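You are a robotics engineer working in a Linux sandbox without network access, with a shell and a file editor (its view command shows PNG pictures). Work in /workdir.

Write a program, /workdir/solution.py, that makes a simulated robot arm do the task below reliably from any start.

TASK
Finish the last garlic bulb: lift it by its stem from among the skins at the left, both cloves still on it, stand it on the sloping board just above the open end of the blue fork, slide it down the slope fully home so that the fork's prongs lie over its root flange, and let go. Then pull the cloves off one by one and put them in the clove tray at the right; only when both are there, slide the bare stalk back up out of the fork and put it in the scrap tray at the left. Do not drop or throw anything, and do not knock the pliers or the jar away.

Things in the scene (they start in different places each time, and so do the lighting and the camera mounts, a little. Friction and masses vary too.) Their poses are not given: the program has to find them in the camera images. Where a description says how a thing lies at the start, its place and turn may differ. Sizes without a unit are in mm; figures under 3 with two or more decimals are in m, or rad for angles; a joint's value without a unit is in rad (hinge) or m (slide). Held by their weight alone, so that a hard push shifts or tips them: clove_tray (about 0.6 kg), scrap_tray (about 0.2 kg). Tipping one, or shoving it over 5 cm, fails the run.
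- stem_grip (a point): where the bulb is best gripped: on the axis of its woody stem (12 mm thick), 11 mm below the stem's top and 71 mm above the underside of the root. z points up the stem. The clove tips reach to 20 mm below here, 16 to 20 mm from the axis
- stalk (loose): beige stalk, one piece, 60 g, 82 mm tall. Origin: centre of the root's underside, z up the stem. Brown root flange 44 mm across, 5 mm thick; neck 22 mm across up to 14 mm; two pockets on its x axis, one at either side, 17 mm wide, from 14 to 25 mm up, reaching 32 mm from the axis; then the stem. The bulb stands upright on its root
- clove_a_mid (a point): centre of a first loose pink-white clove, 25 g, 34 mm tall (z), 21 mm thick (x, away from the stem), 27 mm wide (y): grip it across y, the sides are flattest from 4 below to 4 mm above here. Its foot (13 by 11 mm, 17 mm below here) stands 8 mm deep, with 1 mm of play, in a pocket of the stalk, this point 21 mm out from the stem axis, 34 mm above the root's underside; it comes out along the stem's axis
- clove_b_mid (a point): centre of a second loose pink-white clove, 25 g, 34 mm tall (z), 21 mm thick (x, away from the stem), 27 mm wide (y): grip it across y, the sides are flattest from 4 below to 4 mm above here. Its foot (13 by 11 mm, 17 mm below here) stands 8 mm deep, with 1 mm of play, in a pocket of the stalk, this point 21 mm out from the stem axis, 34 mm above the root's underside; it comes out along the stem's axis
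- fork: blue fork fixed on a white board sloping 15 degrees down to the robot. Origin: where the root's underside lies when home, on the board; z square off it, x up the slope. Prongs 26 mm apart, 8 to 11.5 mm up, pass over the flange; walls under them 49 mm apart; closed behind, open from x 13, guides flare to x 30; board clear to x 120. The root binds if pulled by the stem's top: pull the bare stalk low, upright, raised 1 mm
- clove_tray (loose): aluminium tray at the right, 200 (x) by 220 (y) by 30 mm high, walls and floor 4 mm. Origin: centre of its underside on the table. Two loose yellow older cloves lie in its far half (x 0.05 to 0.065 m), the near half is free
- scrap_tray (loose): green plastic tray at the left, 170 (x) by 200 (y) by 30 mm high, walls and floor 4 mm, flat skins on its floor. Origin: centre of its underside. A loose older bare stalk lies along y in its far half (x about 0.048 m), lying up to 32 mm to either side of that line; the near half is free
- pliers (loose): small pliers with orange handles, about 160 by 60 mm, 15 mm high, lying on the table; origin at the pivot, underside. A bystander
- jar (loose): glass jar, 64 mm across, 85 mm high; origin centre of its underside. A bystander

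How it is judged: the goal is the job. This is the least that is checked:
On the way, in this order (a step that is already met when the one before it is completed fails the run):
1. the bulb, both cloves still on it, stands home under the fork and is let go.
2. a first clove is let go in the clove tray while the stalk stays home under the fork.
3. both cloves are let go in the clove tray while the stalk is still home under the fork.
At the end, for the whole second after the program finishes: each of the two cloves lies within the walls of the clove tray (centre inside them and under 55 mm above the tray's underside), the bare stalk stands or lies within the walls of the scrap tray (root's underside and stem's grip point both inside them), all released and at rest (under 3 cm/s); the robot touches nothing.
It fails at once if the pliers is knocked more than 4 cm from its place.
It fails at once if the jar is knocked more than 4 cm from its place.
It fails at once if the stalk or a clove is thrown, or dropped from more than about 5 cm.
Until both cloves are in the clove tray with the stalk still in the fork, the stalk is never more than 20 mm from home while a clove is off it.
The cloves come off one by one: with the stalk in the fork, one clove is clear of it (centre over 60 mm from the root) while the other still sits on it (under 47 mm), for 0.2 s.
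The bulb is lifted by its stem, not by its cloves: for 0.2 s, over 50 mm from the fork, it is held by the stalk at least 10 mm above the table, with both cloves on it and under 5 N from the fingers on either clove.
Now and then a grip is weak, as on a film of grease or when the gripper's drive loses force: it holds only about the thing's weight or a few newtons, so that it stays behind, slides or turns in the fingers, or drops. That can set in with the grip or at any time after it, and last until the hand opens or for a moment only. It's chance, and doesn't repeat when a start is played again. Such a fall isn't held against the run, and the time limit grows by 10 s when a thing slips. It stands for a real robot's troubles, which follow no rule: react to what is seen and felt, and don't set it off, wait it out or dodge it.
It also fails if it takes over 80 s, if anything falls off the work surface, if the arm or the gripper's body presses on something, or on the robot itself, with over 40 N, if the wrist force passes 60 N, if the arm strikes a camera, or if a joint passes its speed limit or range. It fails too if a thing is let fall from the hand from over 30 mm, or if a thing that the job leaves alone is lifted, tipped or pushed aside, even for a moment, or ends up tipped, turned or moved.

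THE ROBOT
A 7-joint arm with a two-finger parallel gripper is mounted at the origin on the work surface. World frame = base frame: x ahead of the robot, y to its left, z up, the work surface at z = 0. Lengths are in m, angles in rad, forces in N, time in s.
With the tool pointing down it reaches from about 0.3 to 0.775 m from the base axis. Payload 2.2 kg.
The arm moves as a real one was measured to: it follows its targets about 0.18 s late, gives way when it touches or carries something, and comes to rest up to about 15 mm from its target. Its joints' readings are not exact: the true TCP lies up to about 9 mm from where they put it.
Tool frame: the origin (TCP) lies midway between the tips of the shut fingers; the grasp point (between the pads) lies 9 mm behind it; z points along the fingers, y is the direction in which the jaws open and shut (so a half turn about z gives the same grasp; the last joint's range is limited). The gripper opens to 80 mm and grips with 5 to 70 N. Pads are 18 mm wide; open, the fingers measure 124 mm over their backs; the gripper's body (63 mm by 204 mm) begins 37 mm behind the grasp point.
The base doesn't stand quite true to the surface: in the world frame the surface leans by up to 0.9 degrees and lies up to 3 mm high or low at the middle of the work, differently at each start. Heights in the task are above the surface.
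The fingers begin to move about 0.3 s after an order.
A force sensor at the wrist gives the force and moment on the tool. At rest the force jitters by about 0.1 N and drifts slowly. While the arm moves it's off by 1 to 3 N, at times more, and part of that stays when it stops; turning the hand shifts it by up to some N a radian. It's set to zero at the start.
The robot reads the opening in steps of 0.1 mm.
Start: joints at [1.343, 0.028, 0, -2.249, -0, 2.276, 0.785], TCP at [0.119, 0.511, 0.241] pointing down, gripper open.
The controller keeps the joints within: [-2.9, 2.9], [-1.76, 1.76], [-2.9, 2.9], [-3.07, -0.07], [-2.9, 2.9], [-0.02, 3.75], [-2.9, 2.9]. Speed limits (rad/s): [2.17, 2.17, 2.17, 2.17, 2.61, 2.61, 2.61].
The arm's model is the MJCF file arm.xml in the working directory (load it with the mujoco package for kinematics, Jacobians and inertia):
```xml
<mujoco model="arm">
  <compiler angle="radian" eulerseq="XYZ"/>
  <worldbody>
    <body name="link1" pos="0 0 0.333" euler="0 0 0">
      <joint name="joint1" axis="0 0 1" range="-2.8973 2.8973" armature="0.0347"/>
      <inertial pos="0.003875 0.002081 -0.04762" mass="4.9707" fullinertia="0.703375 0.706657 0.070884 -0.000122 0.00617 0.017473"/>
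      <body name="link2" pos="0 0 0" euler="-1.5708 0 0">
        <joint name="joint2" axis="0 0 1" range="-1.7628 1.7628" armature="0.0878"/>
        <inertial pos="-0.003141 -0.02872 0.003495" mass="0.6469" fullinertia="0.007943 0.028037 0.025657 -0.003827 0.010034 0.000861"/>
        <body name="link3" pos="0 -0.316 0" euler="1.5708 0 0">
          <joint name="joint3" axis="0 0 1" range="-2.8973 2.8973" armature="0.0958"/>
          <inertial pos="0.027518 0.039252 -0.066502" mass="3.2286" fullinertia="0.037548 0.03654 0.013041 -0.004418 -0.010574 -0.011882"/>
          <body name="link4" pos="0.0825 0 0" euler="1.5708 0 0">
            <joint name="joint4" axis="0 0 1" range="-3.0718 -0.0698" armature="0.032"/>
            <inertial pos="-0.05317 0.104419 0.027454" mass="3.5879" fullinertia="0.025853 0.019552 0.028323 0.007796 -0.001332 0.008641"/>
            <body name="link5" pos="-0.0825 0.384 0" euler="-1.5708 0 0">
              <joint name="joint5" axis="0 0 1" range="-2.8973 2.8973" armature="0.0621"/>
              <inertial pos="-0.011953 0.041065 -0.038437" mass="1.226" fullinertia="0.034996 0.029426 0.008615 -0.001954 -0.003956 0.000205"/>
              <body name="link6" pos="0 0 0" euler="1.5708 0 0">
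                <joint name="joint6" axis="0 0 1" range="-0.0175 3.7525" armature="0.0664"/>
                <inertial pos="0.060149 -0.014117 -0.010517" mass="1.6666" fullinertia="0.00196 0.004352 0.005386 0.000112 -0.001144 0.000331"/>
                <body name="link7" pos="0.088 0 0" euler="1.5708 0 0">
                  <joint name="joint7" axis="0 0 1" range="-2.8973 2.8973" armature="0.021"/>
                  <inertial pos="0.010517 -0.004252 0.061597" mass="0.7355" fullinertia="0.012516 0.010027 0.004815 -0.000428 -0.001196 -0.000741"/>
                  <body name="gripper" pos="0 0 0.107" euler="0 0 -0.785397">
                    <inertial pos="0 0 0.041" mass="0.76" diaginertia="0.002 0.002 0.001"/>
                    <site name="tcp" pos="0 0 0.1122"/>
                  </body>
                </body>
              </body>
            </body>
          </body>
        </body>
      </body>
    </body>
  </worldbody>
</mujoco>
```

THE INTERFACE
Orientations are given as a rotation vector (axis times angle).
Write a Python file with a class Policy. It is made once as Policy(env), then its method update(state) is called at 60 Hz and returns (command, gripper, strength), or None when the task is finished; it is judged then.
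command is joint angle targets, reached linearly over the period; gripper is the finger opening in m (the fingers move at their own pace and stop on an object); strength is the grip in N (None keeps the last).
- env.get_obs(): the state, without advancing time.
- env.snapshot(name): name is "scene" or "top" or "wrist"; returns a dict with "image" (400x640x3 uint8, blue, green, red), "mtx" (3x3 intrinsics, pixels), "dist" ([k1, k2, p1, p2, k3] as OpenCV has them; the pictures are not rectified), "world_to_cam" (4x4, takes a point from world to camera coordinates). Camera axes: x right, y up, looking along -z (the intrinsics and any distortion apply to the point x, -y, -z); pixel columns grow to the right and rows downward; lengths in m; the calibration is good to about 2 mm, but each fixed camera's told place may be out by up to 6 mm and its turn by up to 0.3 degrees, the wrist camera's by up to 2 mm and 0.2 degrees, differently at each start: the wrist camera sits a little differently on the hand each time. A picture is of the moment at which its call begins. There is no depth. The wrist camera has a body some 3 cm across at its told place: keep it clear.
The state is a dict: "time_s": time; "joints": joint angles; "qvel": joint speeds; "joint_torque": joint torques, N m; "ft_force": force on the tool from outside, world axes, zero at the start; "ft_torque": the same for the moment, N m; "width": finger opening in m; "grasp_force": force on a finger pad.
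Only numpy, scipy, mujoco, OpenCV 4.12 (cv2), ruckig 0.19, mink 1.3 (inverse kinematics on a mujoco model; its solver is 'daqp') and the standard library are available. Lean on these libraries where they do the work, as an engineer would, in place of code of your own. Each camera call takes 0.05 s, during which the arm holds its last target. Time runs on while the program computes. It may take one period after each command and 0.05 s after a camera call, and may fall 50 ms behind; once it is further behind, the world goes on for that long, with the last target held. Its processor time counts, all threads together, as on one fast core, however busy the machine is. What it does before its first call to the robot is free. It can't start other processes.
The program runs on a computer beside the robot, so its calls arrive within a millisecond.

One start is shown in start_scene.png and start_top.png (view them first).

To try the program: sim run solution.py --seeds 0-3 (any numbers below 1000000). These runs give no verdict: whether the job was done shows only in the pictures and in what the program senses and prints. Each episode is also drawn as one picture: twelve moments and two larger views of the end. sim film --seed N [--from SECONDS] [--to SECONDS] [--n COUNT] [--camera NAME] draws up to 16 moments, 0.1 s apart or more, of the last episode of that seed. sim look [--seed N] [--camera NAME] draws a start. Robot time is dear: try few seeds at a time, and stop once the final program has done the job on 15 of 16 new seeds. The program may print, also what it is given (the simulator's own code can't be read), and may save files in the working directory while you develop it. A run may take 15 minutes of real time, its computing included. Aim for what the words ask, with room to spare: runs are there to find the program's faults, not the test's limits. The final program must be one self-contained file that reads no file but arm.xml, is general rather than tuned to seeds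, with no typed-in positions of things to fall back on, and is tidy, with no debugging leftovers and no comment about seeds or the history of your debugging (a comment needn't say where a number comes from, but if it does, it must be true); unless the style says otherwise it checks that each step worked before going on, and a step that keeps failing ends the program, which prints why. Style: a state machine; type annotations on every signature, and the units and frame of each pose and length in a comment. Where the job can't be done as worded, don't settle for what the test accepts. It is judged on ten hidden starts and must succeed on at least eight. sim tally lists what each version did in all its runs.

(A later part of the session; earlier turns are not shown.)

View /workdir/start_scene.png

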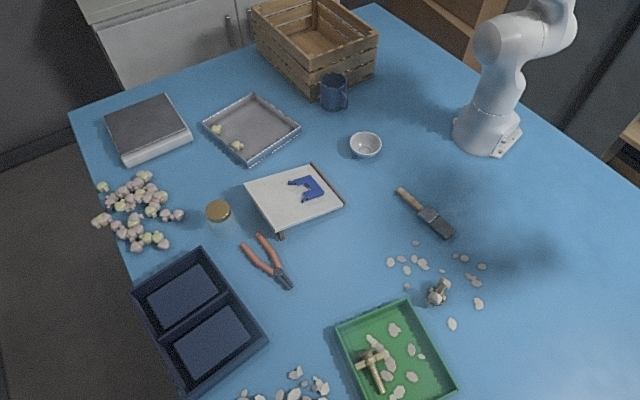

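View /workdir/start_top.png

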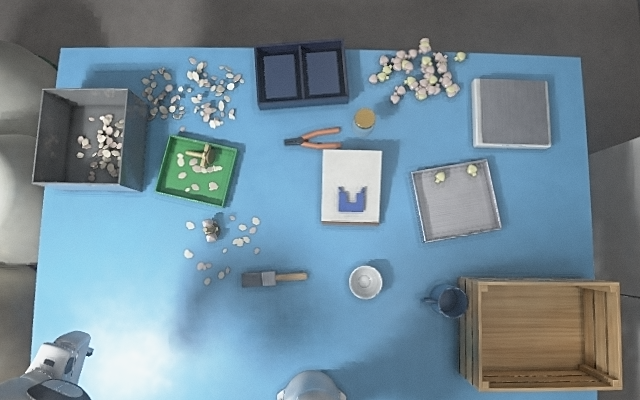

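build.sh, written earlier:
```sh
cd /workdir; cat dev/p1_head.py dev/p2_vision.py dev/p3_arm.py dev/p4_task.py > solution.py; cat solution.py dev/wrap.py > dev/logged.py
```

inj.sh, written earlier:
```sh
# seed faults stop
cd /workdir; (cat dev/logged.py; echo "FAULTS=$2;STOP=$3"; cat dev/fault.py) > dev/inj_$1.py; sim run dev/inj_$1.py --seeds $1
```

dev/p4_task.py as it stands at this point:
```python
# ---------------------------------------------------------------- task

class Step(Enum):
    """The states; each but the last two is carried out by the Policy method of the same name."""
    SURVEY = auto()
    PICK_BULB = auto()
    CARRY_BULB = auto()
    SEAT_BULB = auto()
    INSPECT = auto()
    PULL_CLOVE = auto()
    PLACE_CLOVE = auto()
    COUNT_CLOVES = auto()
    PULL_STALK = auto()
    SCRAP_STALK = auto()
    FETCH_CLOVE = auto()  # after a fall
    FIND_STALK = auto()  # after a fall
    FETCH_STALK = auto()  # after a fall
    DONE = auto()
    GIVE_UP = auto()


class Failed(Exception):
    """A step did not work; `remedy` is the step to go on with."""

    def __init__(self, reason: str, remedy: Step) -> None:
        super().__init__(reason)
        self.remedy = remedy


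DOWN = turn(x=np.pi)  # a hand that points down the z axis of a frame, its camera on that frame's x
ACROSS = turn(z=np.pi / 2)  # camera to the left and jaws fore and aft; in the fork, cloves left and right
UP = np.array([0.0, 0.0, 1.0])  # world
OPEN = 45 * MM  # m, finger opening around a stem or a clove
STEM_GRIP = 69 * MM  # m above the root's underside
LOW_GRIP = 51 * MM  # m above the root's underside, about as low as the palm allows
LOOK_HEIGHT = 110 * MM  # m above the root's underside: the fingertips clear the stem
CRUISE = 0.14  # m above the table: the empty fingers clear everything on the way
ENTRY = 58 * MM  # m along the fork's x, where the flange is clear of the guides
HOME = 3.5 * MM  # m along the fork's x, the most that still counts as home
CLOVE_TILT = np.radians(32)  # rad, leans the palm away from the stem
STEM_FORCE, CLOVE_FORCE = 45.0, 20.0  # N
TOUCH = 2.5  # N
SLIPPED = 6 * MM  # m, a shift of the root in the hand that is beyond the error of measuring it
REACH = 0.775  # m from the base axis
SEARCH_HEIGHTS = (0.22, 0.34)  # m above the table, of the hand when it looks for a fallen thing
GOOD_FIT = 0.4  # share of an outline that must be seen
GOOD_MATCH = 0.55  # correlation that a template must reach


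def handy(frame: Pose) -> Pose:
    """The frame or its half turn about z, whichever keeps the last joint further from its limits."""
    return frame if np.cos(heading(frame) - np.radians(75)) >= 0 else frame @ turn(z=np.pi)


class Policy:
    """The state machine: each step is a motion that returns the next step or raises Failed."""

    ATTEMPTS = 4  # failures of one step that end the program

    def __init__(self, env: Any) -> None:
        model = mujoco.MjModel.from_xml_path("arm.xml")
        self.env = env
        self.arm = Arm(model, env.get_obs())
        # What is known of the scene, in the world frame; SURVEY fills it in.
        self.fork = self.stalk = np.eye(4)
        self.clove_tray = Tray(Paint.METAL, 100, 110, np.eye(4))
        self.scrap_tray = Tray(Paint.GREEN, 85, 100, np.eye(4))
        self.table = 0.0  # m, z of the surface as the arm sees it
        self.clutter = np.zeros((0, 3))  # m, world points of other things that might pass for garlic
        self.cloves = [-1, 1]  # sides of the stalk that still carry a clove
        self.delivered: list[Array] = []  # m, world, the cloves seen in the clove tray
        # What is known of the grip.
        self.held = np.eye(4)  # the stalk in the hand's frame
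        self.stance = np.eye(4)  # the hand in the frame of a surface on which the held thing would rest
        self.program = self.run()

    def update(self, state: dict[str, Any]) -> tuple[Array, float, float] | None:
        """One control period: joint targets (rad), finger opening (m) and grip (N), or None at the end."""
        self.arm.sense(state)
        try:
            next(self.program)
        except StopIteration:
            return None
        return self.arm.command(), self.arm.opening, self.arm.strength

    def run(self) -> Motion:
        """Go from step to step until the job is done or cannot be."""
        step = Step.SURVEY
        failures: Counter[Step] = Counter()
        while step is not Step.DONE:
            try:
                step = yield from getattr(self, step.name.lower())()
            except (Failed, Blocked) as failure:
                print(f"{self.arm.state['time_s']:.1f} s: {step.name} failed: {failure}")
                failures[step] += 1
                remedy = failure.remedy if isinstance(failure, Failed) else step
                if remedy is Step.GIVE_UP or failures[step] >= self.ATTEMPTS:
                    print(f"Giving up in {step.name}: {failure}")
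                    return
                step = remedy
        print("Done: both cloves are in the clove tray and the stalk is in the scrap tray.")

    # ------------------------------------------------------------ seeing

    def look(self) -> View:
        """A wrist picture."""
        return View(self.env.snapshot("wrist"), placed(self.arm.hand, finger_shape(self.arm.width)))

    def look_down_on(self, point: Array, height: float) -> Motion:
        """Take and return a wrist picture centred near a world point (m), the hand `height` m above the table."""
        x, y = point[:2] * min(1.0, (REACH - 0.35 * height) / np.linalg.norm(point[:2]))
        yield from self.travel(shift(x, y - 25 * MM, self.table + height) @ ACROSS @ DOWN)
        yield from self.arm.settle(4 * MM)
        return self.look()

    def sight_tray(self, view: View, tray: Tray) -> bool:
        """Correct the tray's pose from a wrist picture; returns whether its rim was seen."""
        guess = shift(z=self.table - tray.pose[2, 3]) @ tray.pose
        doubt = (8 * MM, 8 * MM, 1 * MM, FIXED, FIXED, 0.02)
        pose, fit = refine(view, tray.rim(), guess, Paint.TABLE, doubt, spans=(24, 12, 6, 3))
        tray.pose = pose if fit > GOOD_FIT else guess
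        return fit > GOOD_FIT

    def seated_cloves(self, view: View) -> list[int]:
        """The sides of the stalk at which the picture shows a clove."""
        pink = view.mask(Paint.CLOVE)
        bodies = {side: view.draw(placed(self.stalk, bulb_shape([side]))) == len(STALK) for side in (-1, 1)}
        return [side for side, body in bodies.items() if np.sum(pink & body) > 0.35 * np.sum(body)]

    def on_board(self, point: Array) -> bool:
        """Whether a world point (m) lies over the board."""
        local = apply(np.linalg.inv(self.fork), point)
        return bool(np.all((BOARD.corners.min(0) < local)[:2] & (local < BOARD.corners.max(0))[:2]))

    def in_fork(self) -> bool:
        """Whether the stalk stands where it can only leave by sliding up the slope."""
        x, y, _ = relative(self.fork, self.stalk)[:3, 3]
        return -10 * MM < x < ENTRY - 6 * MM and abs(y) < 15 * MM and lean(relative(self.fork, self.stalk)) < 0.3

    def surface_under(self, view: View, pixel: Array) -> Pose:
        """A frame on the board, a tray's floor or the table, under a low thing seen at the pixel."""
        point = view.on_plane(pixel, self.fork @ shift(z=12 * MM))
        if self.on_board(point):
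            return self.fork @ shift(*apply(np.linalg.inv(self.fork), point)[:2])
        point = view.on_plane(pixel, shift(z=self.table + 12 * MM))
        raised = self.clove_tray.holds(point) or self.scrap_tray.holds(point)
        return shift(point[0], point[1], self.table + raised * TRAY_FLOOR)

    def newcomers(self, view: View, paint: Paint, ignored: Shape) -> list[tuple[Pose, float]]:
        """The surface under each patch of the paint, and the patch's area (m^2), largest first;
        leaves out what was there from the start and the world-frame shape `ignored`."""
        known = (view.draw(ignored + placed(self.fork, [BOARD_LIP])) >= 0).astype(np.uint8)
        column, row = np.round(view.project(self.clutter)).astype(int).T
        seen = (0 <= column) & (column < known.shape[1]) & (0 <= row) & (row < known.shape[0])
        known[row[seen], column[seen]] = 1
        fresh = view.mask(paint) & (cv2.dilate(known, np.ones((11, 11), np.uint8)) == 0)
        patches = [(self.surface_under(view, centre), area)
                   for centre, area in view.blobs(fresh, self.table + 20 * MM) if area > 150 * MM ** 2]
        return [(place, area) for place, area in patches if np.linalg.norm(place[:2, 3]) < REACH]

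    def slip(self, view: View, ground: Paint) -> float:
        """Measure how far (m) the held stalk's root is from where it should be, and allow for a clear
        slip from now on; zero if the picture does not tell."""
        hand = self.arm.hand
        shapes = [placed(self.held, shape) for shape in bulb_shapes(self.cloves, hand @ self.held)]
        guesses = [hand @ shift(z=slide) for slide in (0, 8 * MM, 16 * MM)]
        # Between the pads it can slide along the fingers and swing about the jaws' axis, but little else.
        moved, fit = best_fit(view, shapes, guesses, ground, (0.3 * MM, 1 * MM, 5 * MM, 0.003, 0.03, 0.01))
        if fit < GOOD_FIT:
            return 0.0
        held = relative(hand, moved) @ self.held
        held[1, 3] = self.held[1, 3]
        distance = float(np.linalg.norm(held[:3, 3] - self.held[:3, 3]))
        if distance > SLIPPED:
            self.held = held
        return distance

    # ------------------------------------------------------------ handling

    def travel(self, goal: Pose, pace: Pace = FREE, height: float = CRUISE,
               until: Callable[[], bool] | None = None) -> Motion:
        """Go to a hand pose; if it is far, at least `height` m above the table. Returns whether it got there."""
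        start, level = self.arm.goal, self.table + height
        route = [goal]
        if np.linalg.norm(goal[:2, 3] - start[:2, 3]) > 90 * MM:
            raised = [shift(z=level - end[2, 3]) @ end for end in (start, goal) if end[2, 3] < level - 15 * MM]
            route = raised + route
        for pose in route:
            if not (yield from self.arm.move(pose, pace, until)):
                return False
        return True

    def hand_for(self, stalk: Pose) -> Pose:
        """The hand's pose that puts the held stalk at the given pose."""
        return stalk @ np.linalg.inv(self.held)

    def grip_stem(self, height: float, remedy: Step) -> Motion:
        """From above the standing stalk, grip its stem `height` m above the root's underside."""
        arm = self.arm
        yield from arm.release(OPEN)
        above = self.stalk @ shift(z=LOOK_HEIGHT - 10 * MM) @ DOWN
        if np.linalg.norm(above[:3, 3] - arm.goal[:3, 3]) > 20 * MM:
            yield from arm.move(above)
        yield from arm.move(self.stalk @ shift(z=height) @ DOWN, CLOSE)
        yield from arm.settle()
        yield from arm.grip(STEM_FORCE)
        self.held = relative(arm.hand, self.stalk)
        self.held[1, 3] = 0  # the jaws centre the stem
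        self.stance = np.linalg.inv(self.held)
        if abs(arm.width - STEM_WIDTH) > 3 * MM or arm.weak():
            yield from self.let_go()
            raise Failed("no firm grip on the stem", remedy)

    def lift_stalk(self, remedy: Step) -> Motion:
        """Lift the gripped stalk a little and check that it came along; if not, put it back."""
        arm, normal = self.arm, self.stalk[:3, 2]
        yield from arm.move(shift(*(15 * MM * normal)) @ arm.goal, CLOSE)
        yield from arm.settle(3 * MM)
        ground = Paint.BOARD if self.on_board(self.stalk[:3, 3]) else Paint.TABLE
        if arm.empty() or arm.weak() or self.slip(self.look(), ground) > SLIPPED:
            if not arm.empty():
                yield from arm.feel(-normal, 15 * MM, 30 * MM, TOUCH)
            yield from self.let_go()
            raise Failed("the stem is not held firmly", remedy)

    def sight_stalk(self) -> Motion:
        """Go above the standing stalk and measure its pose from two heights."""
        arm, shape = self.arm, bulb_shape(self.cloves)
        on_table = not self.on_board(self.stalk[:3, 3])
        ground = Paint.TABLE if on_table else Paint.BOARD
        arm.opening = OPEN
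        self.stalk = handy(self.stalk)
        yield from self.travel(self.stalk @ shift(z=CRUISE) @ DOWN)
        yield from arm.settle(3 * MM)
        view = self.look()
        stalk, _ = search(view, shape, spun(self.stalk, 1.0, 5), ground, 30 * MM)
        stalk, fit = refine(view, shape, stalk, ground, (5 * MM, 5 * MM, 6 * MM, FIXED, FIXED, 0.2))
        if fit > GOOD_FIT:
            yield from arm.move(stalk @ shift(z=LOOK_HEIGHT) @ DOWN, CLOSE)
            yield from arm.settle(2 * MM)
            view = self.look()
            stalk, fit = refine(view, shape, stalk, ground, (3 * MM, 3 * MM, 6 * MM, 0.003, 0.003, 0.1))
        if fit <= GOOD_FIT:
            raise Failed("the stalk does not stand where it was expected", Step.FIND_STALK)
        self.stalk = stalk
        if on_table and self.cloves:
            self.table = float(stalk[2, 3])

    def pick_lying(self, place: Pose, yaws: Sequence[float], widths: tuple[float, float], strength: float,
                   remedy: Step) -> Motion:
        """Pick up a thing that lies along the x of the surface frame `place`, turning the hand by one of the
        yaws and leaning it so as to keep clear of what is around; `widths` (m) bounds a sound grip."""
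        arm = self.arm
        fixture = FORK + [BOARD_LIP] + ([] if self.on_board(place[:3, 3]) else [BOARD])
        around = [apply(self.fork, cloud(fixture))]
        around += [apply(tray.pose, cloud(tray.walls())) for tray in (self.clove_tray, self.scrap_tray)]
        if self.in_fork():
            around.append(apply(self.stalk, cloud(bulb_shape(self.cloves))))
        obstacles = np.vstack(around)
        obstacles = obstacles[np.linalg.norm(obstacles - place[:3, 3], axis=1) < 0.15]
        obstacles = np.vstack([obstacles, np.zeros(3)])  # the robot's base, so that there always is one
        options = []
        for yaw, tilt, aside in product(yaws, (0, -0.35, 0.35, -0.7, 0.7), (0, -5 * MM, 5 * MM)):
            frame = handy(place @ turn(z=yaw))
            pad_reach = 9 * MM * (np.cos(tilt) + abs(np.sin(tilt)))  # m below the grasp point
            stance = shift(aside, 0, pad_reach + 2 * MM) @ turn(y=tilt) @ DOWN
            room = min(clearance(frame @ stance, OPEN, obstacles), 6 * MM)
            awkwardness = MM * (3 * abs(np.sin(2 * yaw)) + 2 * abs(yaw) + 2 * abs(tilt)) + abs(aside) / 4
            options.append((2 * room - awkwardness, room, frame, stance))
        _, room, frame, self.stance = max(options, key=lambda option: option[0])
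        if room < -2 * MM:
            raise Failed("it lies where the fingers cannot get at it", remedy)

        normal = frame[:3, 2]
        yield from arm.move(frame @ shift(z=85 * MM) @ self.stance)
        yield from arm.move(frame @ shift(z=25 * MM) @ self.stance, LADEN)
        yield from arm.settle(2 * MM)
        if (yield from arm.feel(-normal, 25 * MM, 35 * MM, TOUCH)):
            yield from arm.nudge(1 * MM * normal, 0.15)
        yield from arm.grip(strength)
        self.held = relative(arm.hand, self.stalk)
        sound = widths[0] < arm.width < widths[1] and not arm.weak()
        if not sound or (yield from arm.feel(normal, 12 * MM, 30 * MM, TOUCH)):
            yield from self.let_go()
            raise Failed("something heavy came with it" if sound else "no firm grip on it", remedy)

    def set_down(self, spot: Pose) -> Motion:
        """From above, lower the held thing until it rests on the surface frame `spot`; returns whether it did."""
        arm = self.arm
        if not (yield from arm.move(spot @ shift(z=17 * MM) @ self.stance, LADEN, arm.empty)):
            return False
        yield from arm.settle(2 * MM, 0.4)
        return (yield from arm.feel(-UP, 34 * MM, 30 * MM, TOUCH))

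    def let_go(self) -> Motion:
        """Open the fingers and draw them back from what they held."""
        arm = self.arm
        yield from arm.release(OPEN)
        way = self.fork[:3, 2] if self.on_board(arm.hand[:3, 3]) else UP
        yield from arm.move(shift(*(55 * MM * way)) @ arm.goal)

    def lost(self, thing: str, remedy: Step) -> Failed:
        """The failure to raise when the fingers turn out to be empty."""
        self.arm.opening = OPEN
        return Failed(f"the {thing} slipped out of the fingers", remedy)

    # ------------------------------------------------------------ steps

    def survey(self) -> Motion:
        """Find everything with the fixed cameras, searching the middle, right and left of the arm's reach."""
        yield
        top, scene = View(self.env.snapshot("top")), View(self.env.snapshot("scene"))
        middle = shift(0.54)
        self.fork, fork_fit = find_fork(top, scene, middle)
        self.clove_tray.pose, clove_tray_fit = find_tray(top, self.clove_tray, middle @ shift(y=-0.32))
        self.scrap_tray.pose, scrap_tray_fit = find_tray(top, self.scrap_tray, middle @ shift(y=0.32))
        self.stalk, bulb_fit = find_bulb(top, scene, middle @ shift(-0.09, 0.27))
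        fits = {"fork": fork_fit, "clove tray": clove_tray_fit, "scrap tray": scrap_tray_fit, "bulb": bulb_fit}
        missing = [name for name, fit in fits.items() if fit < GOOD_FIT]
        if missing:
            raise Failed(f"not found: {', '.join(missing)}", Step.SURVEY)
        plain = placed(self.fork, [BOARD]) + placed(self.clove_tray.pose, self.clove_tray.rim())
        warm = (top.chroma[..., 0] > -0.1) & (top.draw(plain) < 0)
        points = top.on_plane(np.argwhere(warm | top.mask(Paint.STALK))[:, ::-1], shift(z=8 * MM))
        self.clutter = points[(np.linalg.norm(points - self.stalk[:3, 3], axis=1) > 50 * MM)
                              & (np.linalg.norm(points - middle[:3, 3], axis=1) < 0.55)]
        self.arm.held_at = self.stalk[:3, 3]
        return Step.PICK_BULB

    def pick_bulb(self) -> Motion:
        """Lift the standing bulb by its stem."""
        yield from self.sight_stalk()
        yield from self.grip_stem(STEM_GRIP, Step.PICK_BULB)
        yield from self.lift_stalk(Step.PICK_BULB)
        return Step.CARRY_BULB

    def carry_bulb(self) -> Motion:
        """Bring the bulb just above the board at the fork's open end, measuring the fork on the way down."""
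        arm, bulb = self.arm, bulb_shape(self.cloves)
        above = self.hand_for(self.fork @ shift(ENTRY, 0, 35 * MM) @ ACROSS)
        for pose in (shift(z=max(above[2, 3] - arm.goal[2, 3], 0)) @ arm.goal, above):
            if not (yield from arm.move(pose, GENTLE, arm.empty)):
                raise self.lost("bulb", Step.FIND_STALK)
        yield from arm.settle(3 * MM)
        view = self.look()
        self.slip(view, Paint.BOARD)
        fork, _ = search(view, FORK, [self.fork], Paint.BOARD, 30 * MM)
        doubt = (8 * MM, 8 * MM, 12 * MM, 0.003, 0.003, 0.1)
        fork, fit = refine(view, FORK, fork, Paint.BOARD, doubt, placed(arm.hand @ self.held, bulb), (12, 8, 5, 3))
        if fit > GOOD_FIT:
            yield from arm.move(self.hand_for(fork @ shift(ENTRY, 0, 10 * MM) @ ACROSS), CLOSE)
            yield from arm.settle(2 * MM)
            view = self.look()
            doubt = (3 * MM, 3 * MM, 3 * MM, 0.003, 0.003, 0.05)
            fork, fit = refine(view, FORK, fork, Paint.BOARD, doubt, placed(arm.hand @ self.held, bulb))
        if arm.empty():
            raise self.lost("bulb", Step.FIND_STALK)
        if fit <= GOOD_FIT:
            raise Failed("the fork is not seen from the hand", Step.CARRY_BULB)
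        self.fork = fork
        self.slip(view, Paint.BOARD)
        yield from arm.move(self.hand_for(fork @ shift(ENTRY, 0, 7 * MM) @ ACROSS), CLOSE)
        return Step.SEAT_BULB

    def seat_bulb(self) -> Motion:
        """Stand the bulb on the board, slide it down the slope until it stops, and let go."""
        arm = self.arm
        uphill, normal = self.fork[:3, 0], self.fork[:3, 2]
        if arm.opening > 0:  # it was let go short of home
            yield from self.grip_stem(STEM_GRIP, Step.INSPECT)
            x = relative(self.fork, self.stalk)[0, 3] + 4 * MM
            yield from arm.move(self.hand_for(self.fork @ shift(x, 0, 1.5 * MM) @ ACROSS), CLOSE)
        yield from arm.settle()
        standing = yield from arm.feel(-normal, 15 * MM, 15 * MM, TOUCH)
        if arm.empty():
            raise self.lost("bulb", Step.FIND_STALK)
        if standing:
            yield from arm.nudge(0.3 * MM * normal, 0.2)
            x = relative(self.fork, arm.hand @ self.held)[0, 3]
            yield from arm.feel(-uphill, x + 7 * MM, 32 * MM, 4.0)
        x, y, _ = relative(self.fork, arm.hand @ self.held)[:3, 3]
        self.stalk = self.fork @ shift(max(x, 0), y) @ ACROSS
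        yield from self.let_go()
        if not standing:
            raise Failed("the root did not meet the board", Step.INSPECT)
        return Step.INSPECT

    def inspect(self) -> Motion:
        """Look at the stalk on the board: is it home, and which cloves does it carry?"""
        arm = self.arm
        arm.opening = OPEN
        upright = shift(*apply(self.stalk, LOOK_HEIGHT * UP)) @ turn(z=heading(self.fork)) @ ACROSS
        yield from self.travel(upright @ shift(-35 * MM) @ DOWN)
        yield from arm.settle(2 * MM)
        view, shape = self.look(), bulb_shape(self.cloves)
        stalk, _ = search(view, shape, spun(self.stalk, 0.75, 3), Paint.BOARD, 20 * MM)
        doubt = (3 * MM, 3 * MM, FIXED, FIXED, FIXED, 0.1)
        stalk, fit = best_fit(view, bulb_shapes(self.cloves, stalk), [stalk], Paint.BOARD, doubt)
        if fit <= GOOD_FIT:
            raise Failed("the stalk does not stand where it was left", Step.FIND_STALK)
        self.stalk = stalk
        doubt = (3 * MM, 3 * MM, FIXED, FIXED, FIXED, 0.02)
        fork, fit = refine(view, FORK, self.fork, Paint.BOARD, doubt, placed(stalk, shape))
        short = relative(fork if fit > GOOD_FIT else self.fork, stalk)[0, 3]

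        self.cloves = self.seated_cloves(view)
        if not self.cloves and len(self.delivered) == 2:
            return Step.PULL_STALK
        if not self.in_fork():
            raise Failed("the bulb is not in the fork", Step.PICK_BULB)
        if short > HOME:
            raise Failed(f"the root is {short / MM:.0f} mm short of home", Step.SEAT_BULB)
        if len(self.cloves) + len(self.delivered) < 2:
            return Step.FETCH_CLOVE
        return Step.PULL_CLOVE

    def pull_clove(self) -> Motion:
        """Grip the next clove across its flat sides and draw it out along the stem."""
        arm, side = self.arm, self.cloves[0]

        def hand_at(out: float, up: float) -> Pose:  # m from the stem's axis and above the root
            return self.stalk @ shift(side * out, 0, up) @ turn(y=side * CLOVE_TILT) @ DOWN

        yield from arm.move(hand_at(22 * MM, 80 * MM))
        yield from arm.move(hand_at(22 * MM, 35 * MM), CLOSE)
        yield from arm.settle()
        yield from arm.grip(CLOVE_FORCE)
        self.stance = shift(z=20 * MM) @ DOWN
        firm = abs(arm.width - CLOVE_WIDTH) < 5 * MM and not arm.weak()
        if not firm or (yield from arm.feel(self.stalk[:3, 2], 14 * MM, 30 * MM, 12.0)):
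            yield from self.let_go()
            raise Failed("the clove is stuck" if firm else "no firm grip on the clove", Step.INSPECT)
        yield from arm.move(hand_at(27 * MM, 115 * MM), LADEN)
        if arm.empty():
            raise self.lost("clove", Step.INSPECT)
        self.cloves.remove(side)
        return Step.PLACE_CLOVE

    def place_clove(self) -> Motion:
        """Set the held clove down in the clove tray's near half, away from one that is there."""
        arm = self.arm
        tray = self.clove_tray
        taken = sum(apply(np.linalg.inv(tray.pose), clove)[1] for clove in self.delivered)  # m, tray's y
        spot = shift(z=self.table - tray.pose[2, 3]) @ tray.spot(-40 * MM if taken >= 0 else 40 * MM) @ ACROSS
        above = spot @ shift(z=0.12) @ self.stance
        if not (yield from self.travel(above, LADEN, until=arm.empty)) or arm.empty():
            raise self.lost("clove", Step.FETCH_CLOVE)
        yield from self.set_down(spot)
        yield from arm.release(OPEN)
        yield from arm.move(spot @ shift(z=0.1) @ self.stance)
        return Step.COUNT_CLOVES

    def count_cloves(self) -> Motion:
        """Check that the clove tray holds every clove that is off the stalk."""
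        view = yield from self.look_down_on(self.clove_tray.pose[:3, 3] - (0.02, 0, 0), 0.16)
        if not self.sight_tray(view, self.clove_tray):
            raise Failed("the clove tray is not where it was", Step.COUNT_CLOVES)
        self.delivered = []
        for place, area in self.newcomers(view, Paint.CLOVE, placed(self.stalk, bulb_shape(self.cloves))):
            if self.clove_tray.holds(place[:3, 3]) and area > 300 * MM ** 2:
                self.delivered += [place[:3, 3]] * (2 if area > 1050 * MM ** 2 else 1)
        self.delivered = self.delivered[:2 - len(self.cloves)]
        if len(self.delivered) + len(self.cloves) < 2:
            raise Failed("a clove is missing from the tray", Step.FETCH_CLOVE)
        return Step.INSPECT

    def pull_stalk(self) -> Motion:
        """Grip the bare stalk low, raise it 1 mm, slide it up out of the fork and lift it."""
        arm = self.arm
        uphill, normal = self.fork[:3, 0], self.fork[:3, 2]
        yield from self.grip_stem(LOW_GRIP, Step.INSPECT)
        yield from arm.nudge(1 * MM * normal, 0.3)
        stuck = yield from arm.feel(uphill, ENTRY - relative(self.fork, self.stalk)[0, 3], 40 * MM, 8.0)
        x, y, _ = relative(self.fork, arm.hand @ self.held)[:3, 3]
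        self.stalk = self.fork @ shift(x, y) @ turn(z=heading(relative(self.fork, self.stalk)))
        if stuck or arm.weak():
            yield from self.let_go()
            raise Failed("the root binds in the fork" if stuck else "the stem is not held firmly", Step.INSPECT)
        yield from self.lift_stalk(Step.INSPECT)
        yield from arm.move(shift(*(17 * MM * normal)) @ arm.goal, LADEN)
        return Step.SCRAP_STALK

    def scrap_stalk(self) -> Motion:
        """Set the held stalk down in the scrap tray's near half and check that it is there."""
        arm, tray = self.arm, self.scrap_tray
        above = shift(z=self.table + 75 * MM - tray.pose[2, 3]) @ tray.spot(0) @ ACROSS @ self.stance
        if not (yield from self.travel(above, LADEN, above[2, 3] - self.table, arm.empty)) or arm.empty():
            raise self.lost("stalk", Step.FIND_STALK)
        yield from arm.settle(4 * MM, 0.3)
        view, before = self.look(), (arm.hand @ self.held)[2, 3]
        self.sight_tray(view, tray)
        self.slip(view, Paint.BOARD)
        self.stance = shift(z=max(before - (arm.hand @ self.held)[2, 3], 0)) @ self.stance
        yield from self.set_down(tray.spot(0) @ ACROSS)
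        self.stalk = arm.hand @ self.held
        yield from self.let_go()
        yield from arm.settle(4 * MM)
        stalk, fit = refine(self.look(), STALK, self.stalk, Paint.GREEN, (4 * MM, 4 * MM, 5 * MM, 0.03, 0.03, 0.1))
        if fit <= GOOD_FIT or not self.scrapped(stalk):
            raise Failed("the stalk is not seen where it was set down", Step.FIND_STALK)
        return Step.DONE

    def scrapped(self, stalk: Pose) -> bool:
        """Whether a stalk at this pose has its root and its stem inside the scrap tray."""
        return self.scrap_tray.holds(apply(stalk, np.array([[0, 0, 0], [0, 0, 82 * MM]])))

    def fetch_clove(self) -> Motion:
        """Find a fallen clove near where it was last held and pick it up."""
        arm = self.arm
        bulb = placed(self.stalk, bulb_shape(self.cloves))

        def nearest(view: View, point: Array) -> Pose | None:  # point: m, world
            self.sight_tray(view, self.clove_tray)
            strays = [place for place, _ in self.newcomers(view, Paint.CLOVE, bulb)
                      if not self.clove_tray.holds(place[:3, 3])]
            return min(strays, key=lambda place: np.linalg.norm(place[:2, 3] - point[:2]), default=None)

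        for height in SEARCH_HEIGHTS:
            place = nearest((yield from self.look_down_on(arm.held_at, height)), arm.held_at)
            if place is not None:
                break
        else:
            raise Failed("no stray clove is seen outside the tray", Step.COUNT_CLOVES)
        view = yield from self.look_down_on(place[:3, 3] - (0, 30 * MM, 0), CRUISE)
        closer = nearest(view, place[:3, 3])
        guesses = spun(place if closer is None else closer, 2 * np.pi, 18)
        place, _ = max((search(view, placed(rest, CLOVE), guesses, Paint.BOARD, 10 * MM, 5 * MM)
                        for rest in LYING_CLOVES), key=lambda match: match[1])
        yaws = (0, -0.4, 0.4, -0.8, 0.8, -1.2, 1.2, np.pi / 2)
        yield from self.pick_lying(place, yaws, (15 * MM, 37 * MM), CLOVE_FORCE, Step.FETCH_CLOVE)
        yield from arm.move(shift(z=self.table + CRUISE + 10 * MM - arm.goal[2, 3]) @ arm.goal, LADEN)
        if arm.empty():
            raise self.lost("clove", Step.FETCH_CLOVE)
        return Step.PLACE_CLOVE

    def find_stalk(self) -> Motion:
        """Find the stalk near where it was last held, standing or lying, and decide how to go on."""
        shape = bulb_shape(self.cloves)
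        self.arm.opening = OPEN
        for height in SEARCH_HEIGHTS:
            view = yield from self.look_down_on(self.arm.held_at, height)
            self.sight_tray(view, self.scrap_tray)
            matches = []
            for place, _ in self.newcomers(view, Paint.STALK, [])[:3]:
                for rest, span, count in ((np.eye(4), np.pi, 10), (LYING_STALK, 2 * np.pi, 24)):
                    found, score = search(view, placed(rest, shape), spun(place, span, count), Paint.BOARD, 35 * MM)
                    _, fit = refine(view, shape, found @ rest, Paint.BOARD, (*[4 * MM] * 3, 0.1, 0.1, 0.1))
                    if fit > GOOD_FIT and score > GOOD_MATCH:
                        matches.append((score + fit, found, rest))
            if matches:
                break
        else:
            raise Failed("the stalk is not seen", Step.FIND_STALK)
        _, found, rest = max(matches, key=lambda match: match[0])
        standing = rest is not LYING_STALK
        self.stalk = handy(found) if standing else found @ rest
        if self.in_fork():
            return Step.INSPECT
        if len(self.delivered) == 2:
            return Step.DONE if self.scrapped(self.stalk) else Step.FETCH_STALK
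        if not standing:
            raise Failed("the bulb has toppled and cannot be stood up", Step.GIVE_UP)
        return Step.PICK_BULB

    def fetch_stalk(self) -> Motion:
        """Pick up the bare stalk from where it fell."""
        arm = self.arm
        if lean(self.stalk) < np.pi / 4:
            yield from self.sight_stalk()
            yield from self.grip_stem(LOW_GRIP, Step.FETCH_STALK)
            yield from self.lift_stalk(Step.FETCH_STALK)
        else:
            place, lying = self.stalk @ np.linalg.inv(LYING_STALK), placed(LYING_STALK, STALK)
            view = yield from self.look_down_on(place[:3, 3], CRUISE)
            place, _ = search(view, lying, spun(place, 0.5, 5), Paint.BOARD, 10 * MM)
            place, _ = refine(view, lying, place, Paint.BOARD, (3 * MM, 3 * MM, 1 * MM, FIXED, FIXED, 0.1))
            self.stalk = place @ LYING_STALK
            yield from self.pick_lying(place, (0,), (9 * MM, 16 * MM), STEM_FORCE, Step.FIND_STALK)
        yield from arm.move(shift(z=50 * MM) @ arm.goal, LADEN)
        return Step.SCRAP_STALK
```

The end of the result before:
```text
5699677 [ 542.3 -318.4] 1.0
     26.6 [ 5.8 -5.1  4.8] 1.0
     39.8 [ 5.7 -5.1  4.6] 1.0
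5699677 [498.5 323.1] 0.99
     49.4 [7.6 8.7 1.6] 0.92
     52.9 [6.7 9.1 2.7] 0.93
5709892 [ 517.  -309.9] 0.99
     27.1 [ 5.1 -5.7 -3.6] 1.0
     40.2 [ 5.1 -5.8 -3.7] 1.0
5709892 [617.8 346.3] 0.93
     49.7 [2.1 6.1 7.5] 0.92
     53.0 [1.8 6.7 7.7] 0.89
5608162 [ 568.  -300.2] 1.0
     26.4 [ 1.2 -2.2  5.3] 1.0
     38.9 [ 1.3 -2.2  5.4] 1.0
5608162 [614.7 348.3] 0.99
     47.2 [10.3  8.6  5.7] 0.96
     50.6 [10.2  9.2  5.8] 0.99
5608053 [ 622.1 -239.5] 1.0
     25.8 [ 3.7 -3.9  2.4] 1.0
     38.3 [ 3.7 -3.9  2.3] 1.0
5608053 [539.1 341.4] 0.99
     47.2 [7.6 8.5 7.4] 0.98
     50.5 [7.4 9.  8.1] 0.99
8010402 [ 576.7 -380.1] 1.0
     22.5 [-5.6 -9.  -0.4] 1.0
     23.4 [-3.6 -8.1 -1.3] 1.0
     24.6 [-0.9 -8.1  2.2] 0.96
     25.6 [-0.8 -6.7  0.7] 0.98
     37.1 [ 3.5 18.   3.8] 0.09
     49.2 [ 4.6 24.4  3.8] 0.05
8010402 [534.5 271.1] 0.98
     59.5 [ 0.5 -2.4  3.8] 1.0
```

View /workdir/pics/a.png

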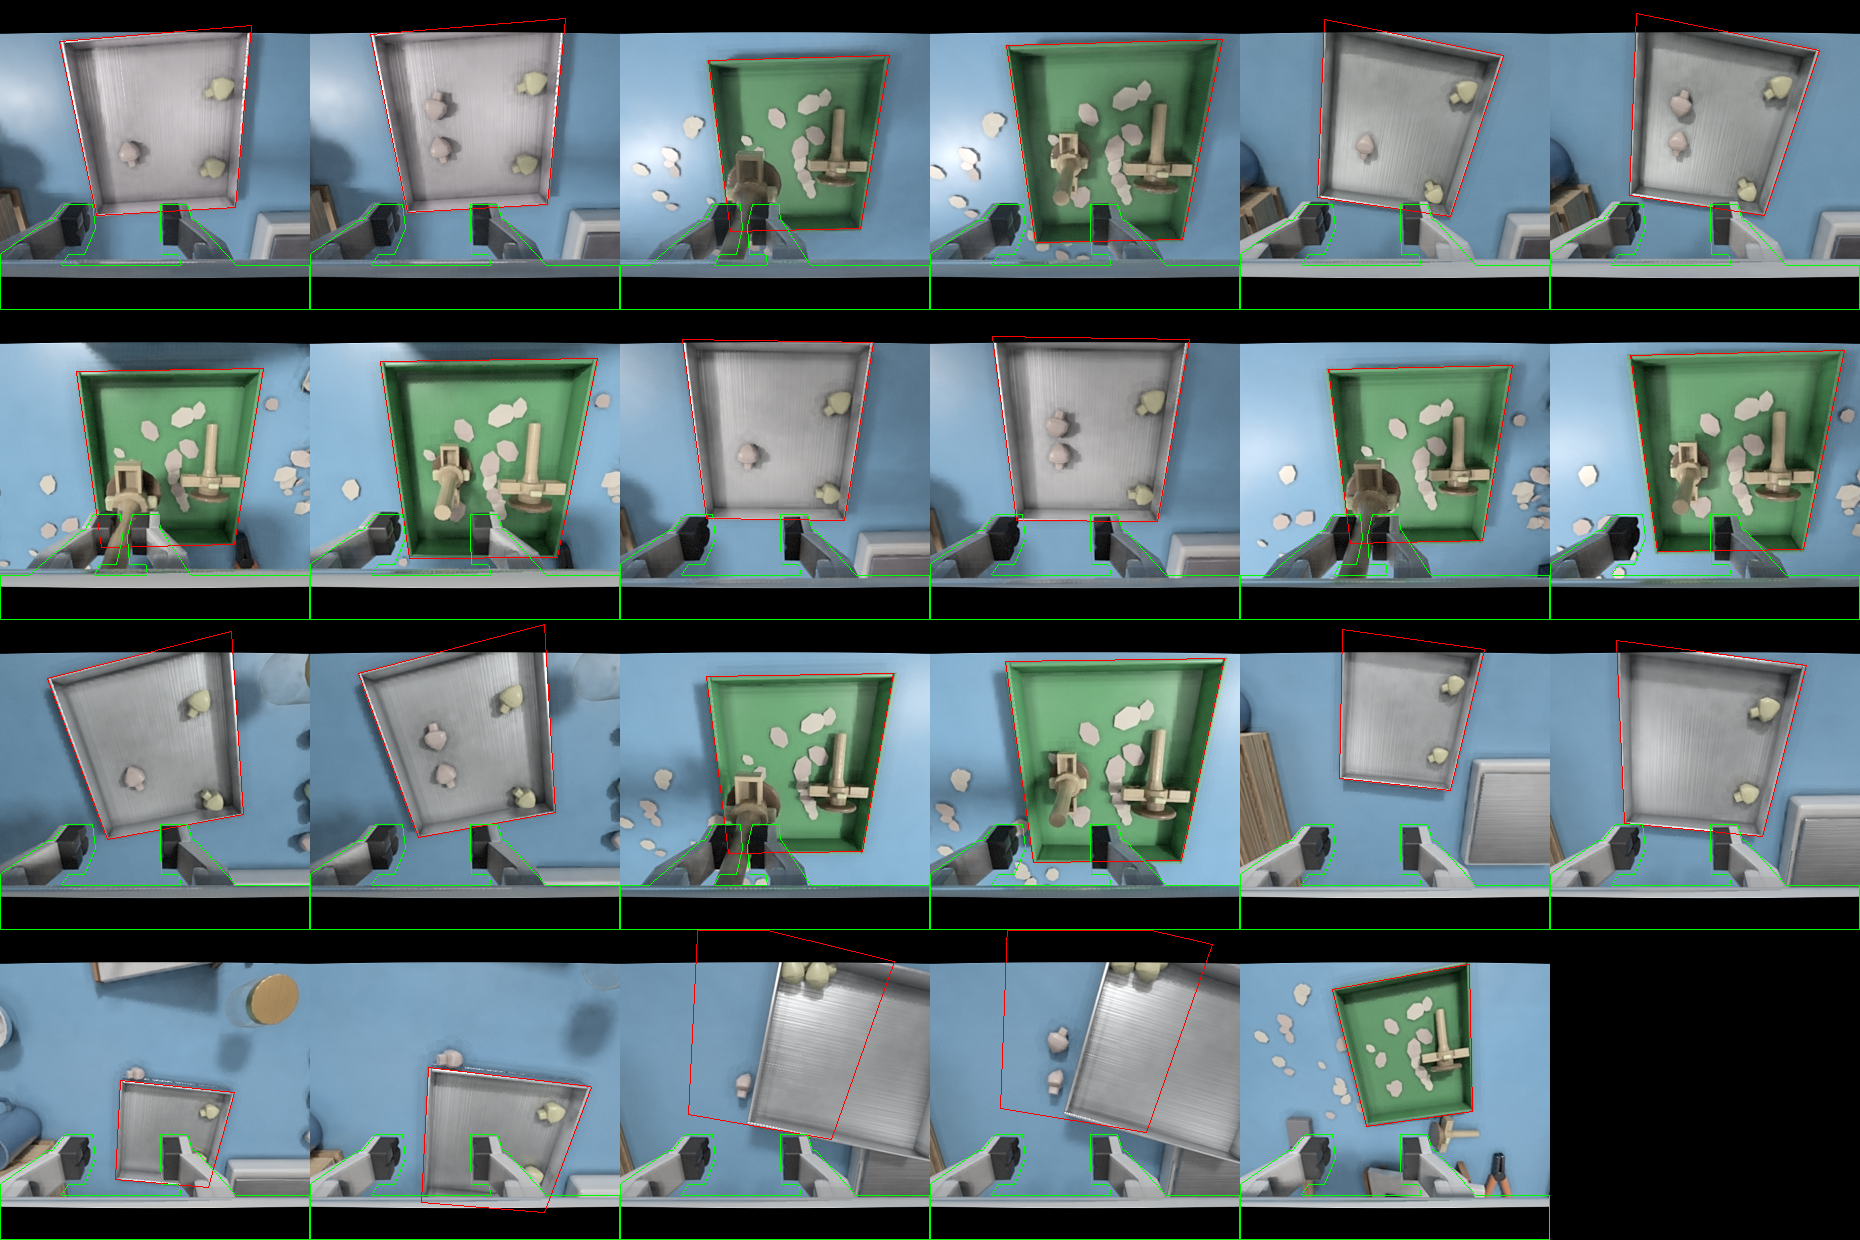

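```bash
cd /workdir; python - <<'E'
p='dev/p4_task.py';s=open(p).read()
def rep(a,b):
    global s
    assert a in s,a
    s=s.replace(a,b)
def between(a,b,new):
    global s
    i=s.index(a);j=s.index(b,i);s=s[:i]+new+s[j:]
between("        guess = shift(z=self.table - tray.pose","        return fit > GOOD_FIT",'''        doubt = (8 * MM, 8 * MM, 4 * MM, FIXED, FIXED, 0.02)
        pose, fit = refine(view, tray.rim(), tray.pose, Paint.TABLE, doubt, spans=(24, 12, 6, 3))
        if fit > GOOD_FIT:
            tray.pose = pose
''')
between("        raised = self.clove_tray","    def newcomers",'''        floors = [tray.spot(0)[2, 3] for tray in (self.clove_tray, self.scrap_tray) if tray.holds(point)]
        return shift(point[0], point[1], floors[0] if floors else self.table)

''')
rep('''        if (yield from arm.feel(-normal, 25 * MM, 35 * MM, TOUCH)):
            yield from arm.nudge(1 * MM * normal, 0.15)
''','''        if (yield from arm.feel(-normal, 33 * MM, 35 * MM, TOUCH)):
            yield from arm.nudge(2 * MM * normal, 0.2)
''')
between("        arm = self.arm\n        tray = self.clove_tray","        return Step.COUNT_CLOVES",'''        arm, tray = self.arm, self.clove_tray
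        taken = sum(apply(np.linalg.inv(tray.pose), clove)[1] for clove in self.delivered)  # m, tray's y
        y = -30 * MM if taken > 0 else 30 * MM
        above = tray.spot(y) @ shift(z=0.12) @ ACROSS @ self.stance
        if not (yield from self.travel(above, LADEN, until=arm.empty)) or arm.empty():
            raise self.lost("clove", Step.FETCH_CLOVE)
        yield from arm.settle(4 * MM, 0.3)
        self.sight_tray(self.look(), tray)
        yield from self.set_down(tray.spot(y) @ ACROSS)
        yield from arm.release(OPEN)
        yield from arm.move(tray.spot(y) @ shift(z=0.1) @ ACROSS @ self.stance)
''')
rep("above = shift(z=self.table + 75 * MM - tray.pose[2, 3]) @ tray.spot(0) @ ACROSS","above = tray.spot(0) @ shift(z=75 * MM) @ ACROSS")
between('        """From above, lower the held','    def let_go','''        """From above, lower the held thing until it rests on the surface frame `spot`."""
        arm = self.arm
        if (yield from arm.move(spot @ shift(z=13 * MM) @ self.stance, LADEN, arm.empty)):
            yield from arm.settle(2 * MM, 0.4)
            yield from arm.feel(-UP, 27 * MM, 30 * MM, TOUCH)

''')
rep('''        self.stalk = stalk
        if on_table and self.cloves:
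''','''        self.stalk = stalk
        if self.seated_cloves(view) != self.cloves:
            raise Failed("a clove has come off before the bulb was in the fork", Step.GIVE_UP)
        if on_table and self.cloves:
''') if False else None
open(p,'w').write(s)
p='dev/fault.py';s=open(p).read()
s+='''if SHORT:
    _f0=Arm.feel;_n=[0]
    def _f(s,way,distance,speed,limit):
        if limit==4.0 and _n[0]==0: _n[0]=1;distance-=SHORT
        return (yield from _f0(s,way,distance,speed,limit))
    Arm.feel=_f
'''
open(p,'w').write(s)
E
sed -i 's/STOP=\$3"/STOP=$3;SHORT=${4:-0}"/' dev/inj.sh; sh dev/build.sh
sh dev/inj.sh 1 "[('CARRY_BULB',0,1.2,.3,.02),('PULL_CLOVE',0,4.0,.3,.035)]" "('PULL_CLOVE',2)"
sh dev/inj.sh 2 "[('PLACE_CLOVE',0,0.3,.3,.035)]" "('PULL_CLOVE',1)" 0.022
```

```text
seed 1: ran (10.73 s, 1.43 s of it while the program computed)
  peaks (forces smoothed over 0.04 s; joint_speed as a share of its limit): {'wrist_N': 2.3, 'joint_speed': 0.39}
  printed:
    7.5 s: CARRY_BULB failed: the bulb slipped out of the fingers
    8.3 s: FIND_STALK failed: the bulb has toppled and cannot be stood up
    Giving up in FIND_STALK: the bulb has toppled and cannot be stood up
    slip [0.7] new [[781, 413, 207, 166]] insp
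    GRIPDROP ['6.7s:45->0.0N']
    lowfits [('2.0 CLOVE', 0.59), ('2.8 CLOVE', 0.48), ('5.2 CLOVE', 0.59)]
    data/run_9780395.pkl 0:SURVEY 0:PICK_BULB 5:CARRY_BULB 8:FIND_STALK
seed 1 drawn, picture: /workdir/pics/film_18_1.png
1 run
seed 2: ran (36.12 s, 0.92 s of it while the program computed)
  peaks (forces smoothed over 0.04 s; joint_speed as a share of its limit): {'wrist_N': 13.05, 'joint_speed': 0.58}
  printed:
    21.1 s: PLACE_CLOVE failed: the clove slipped out of the fingers
    slip [1.3, 2.3, 2.3] new [[394], [413], [608]] insp [-2.5 -2.7][0.91, 0.91] [-2.2 -2.1][0.01, 0.9]
    GRIPDROP ['20.2s:20->0.0N']
    lowfits []
    data/run_148428.pkl 0:SURVEY 0:PICK_BULB 6:CARRY_BULB 10:SEAT_BULB 14:INSPECT 15:PULL_CLOVE 20:PLACE_CLOVE 21:FETCH_CLOVE 28:PLACE_CLOVE 32:COUNT_CLOVES 33:INSPECT 35:PULL_CLOVE
seed 2 drawn, picture: /workdir/pics/film_19_2.png
1 run
```

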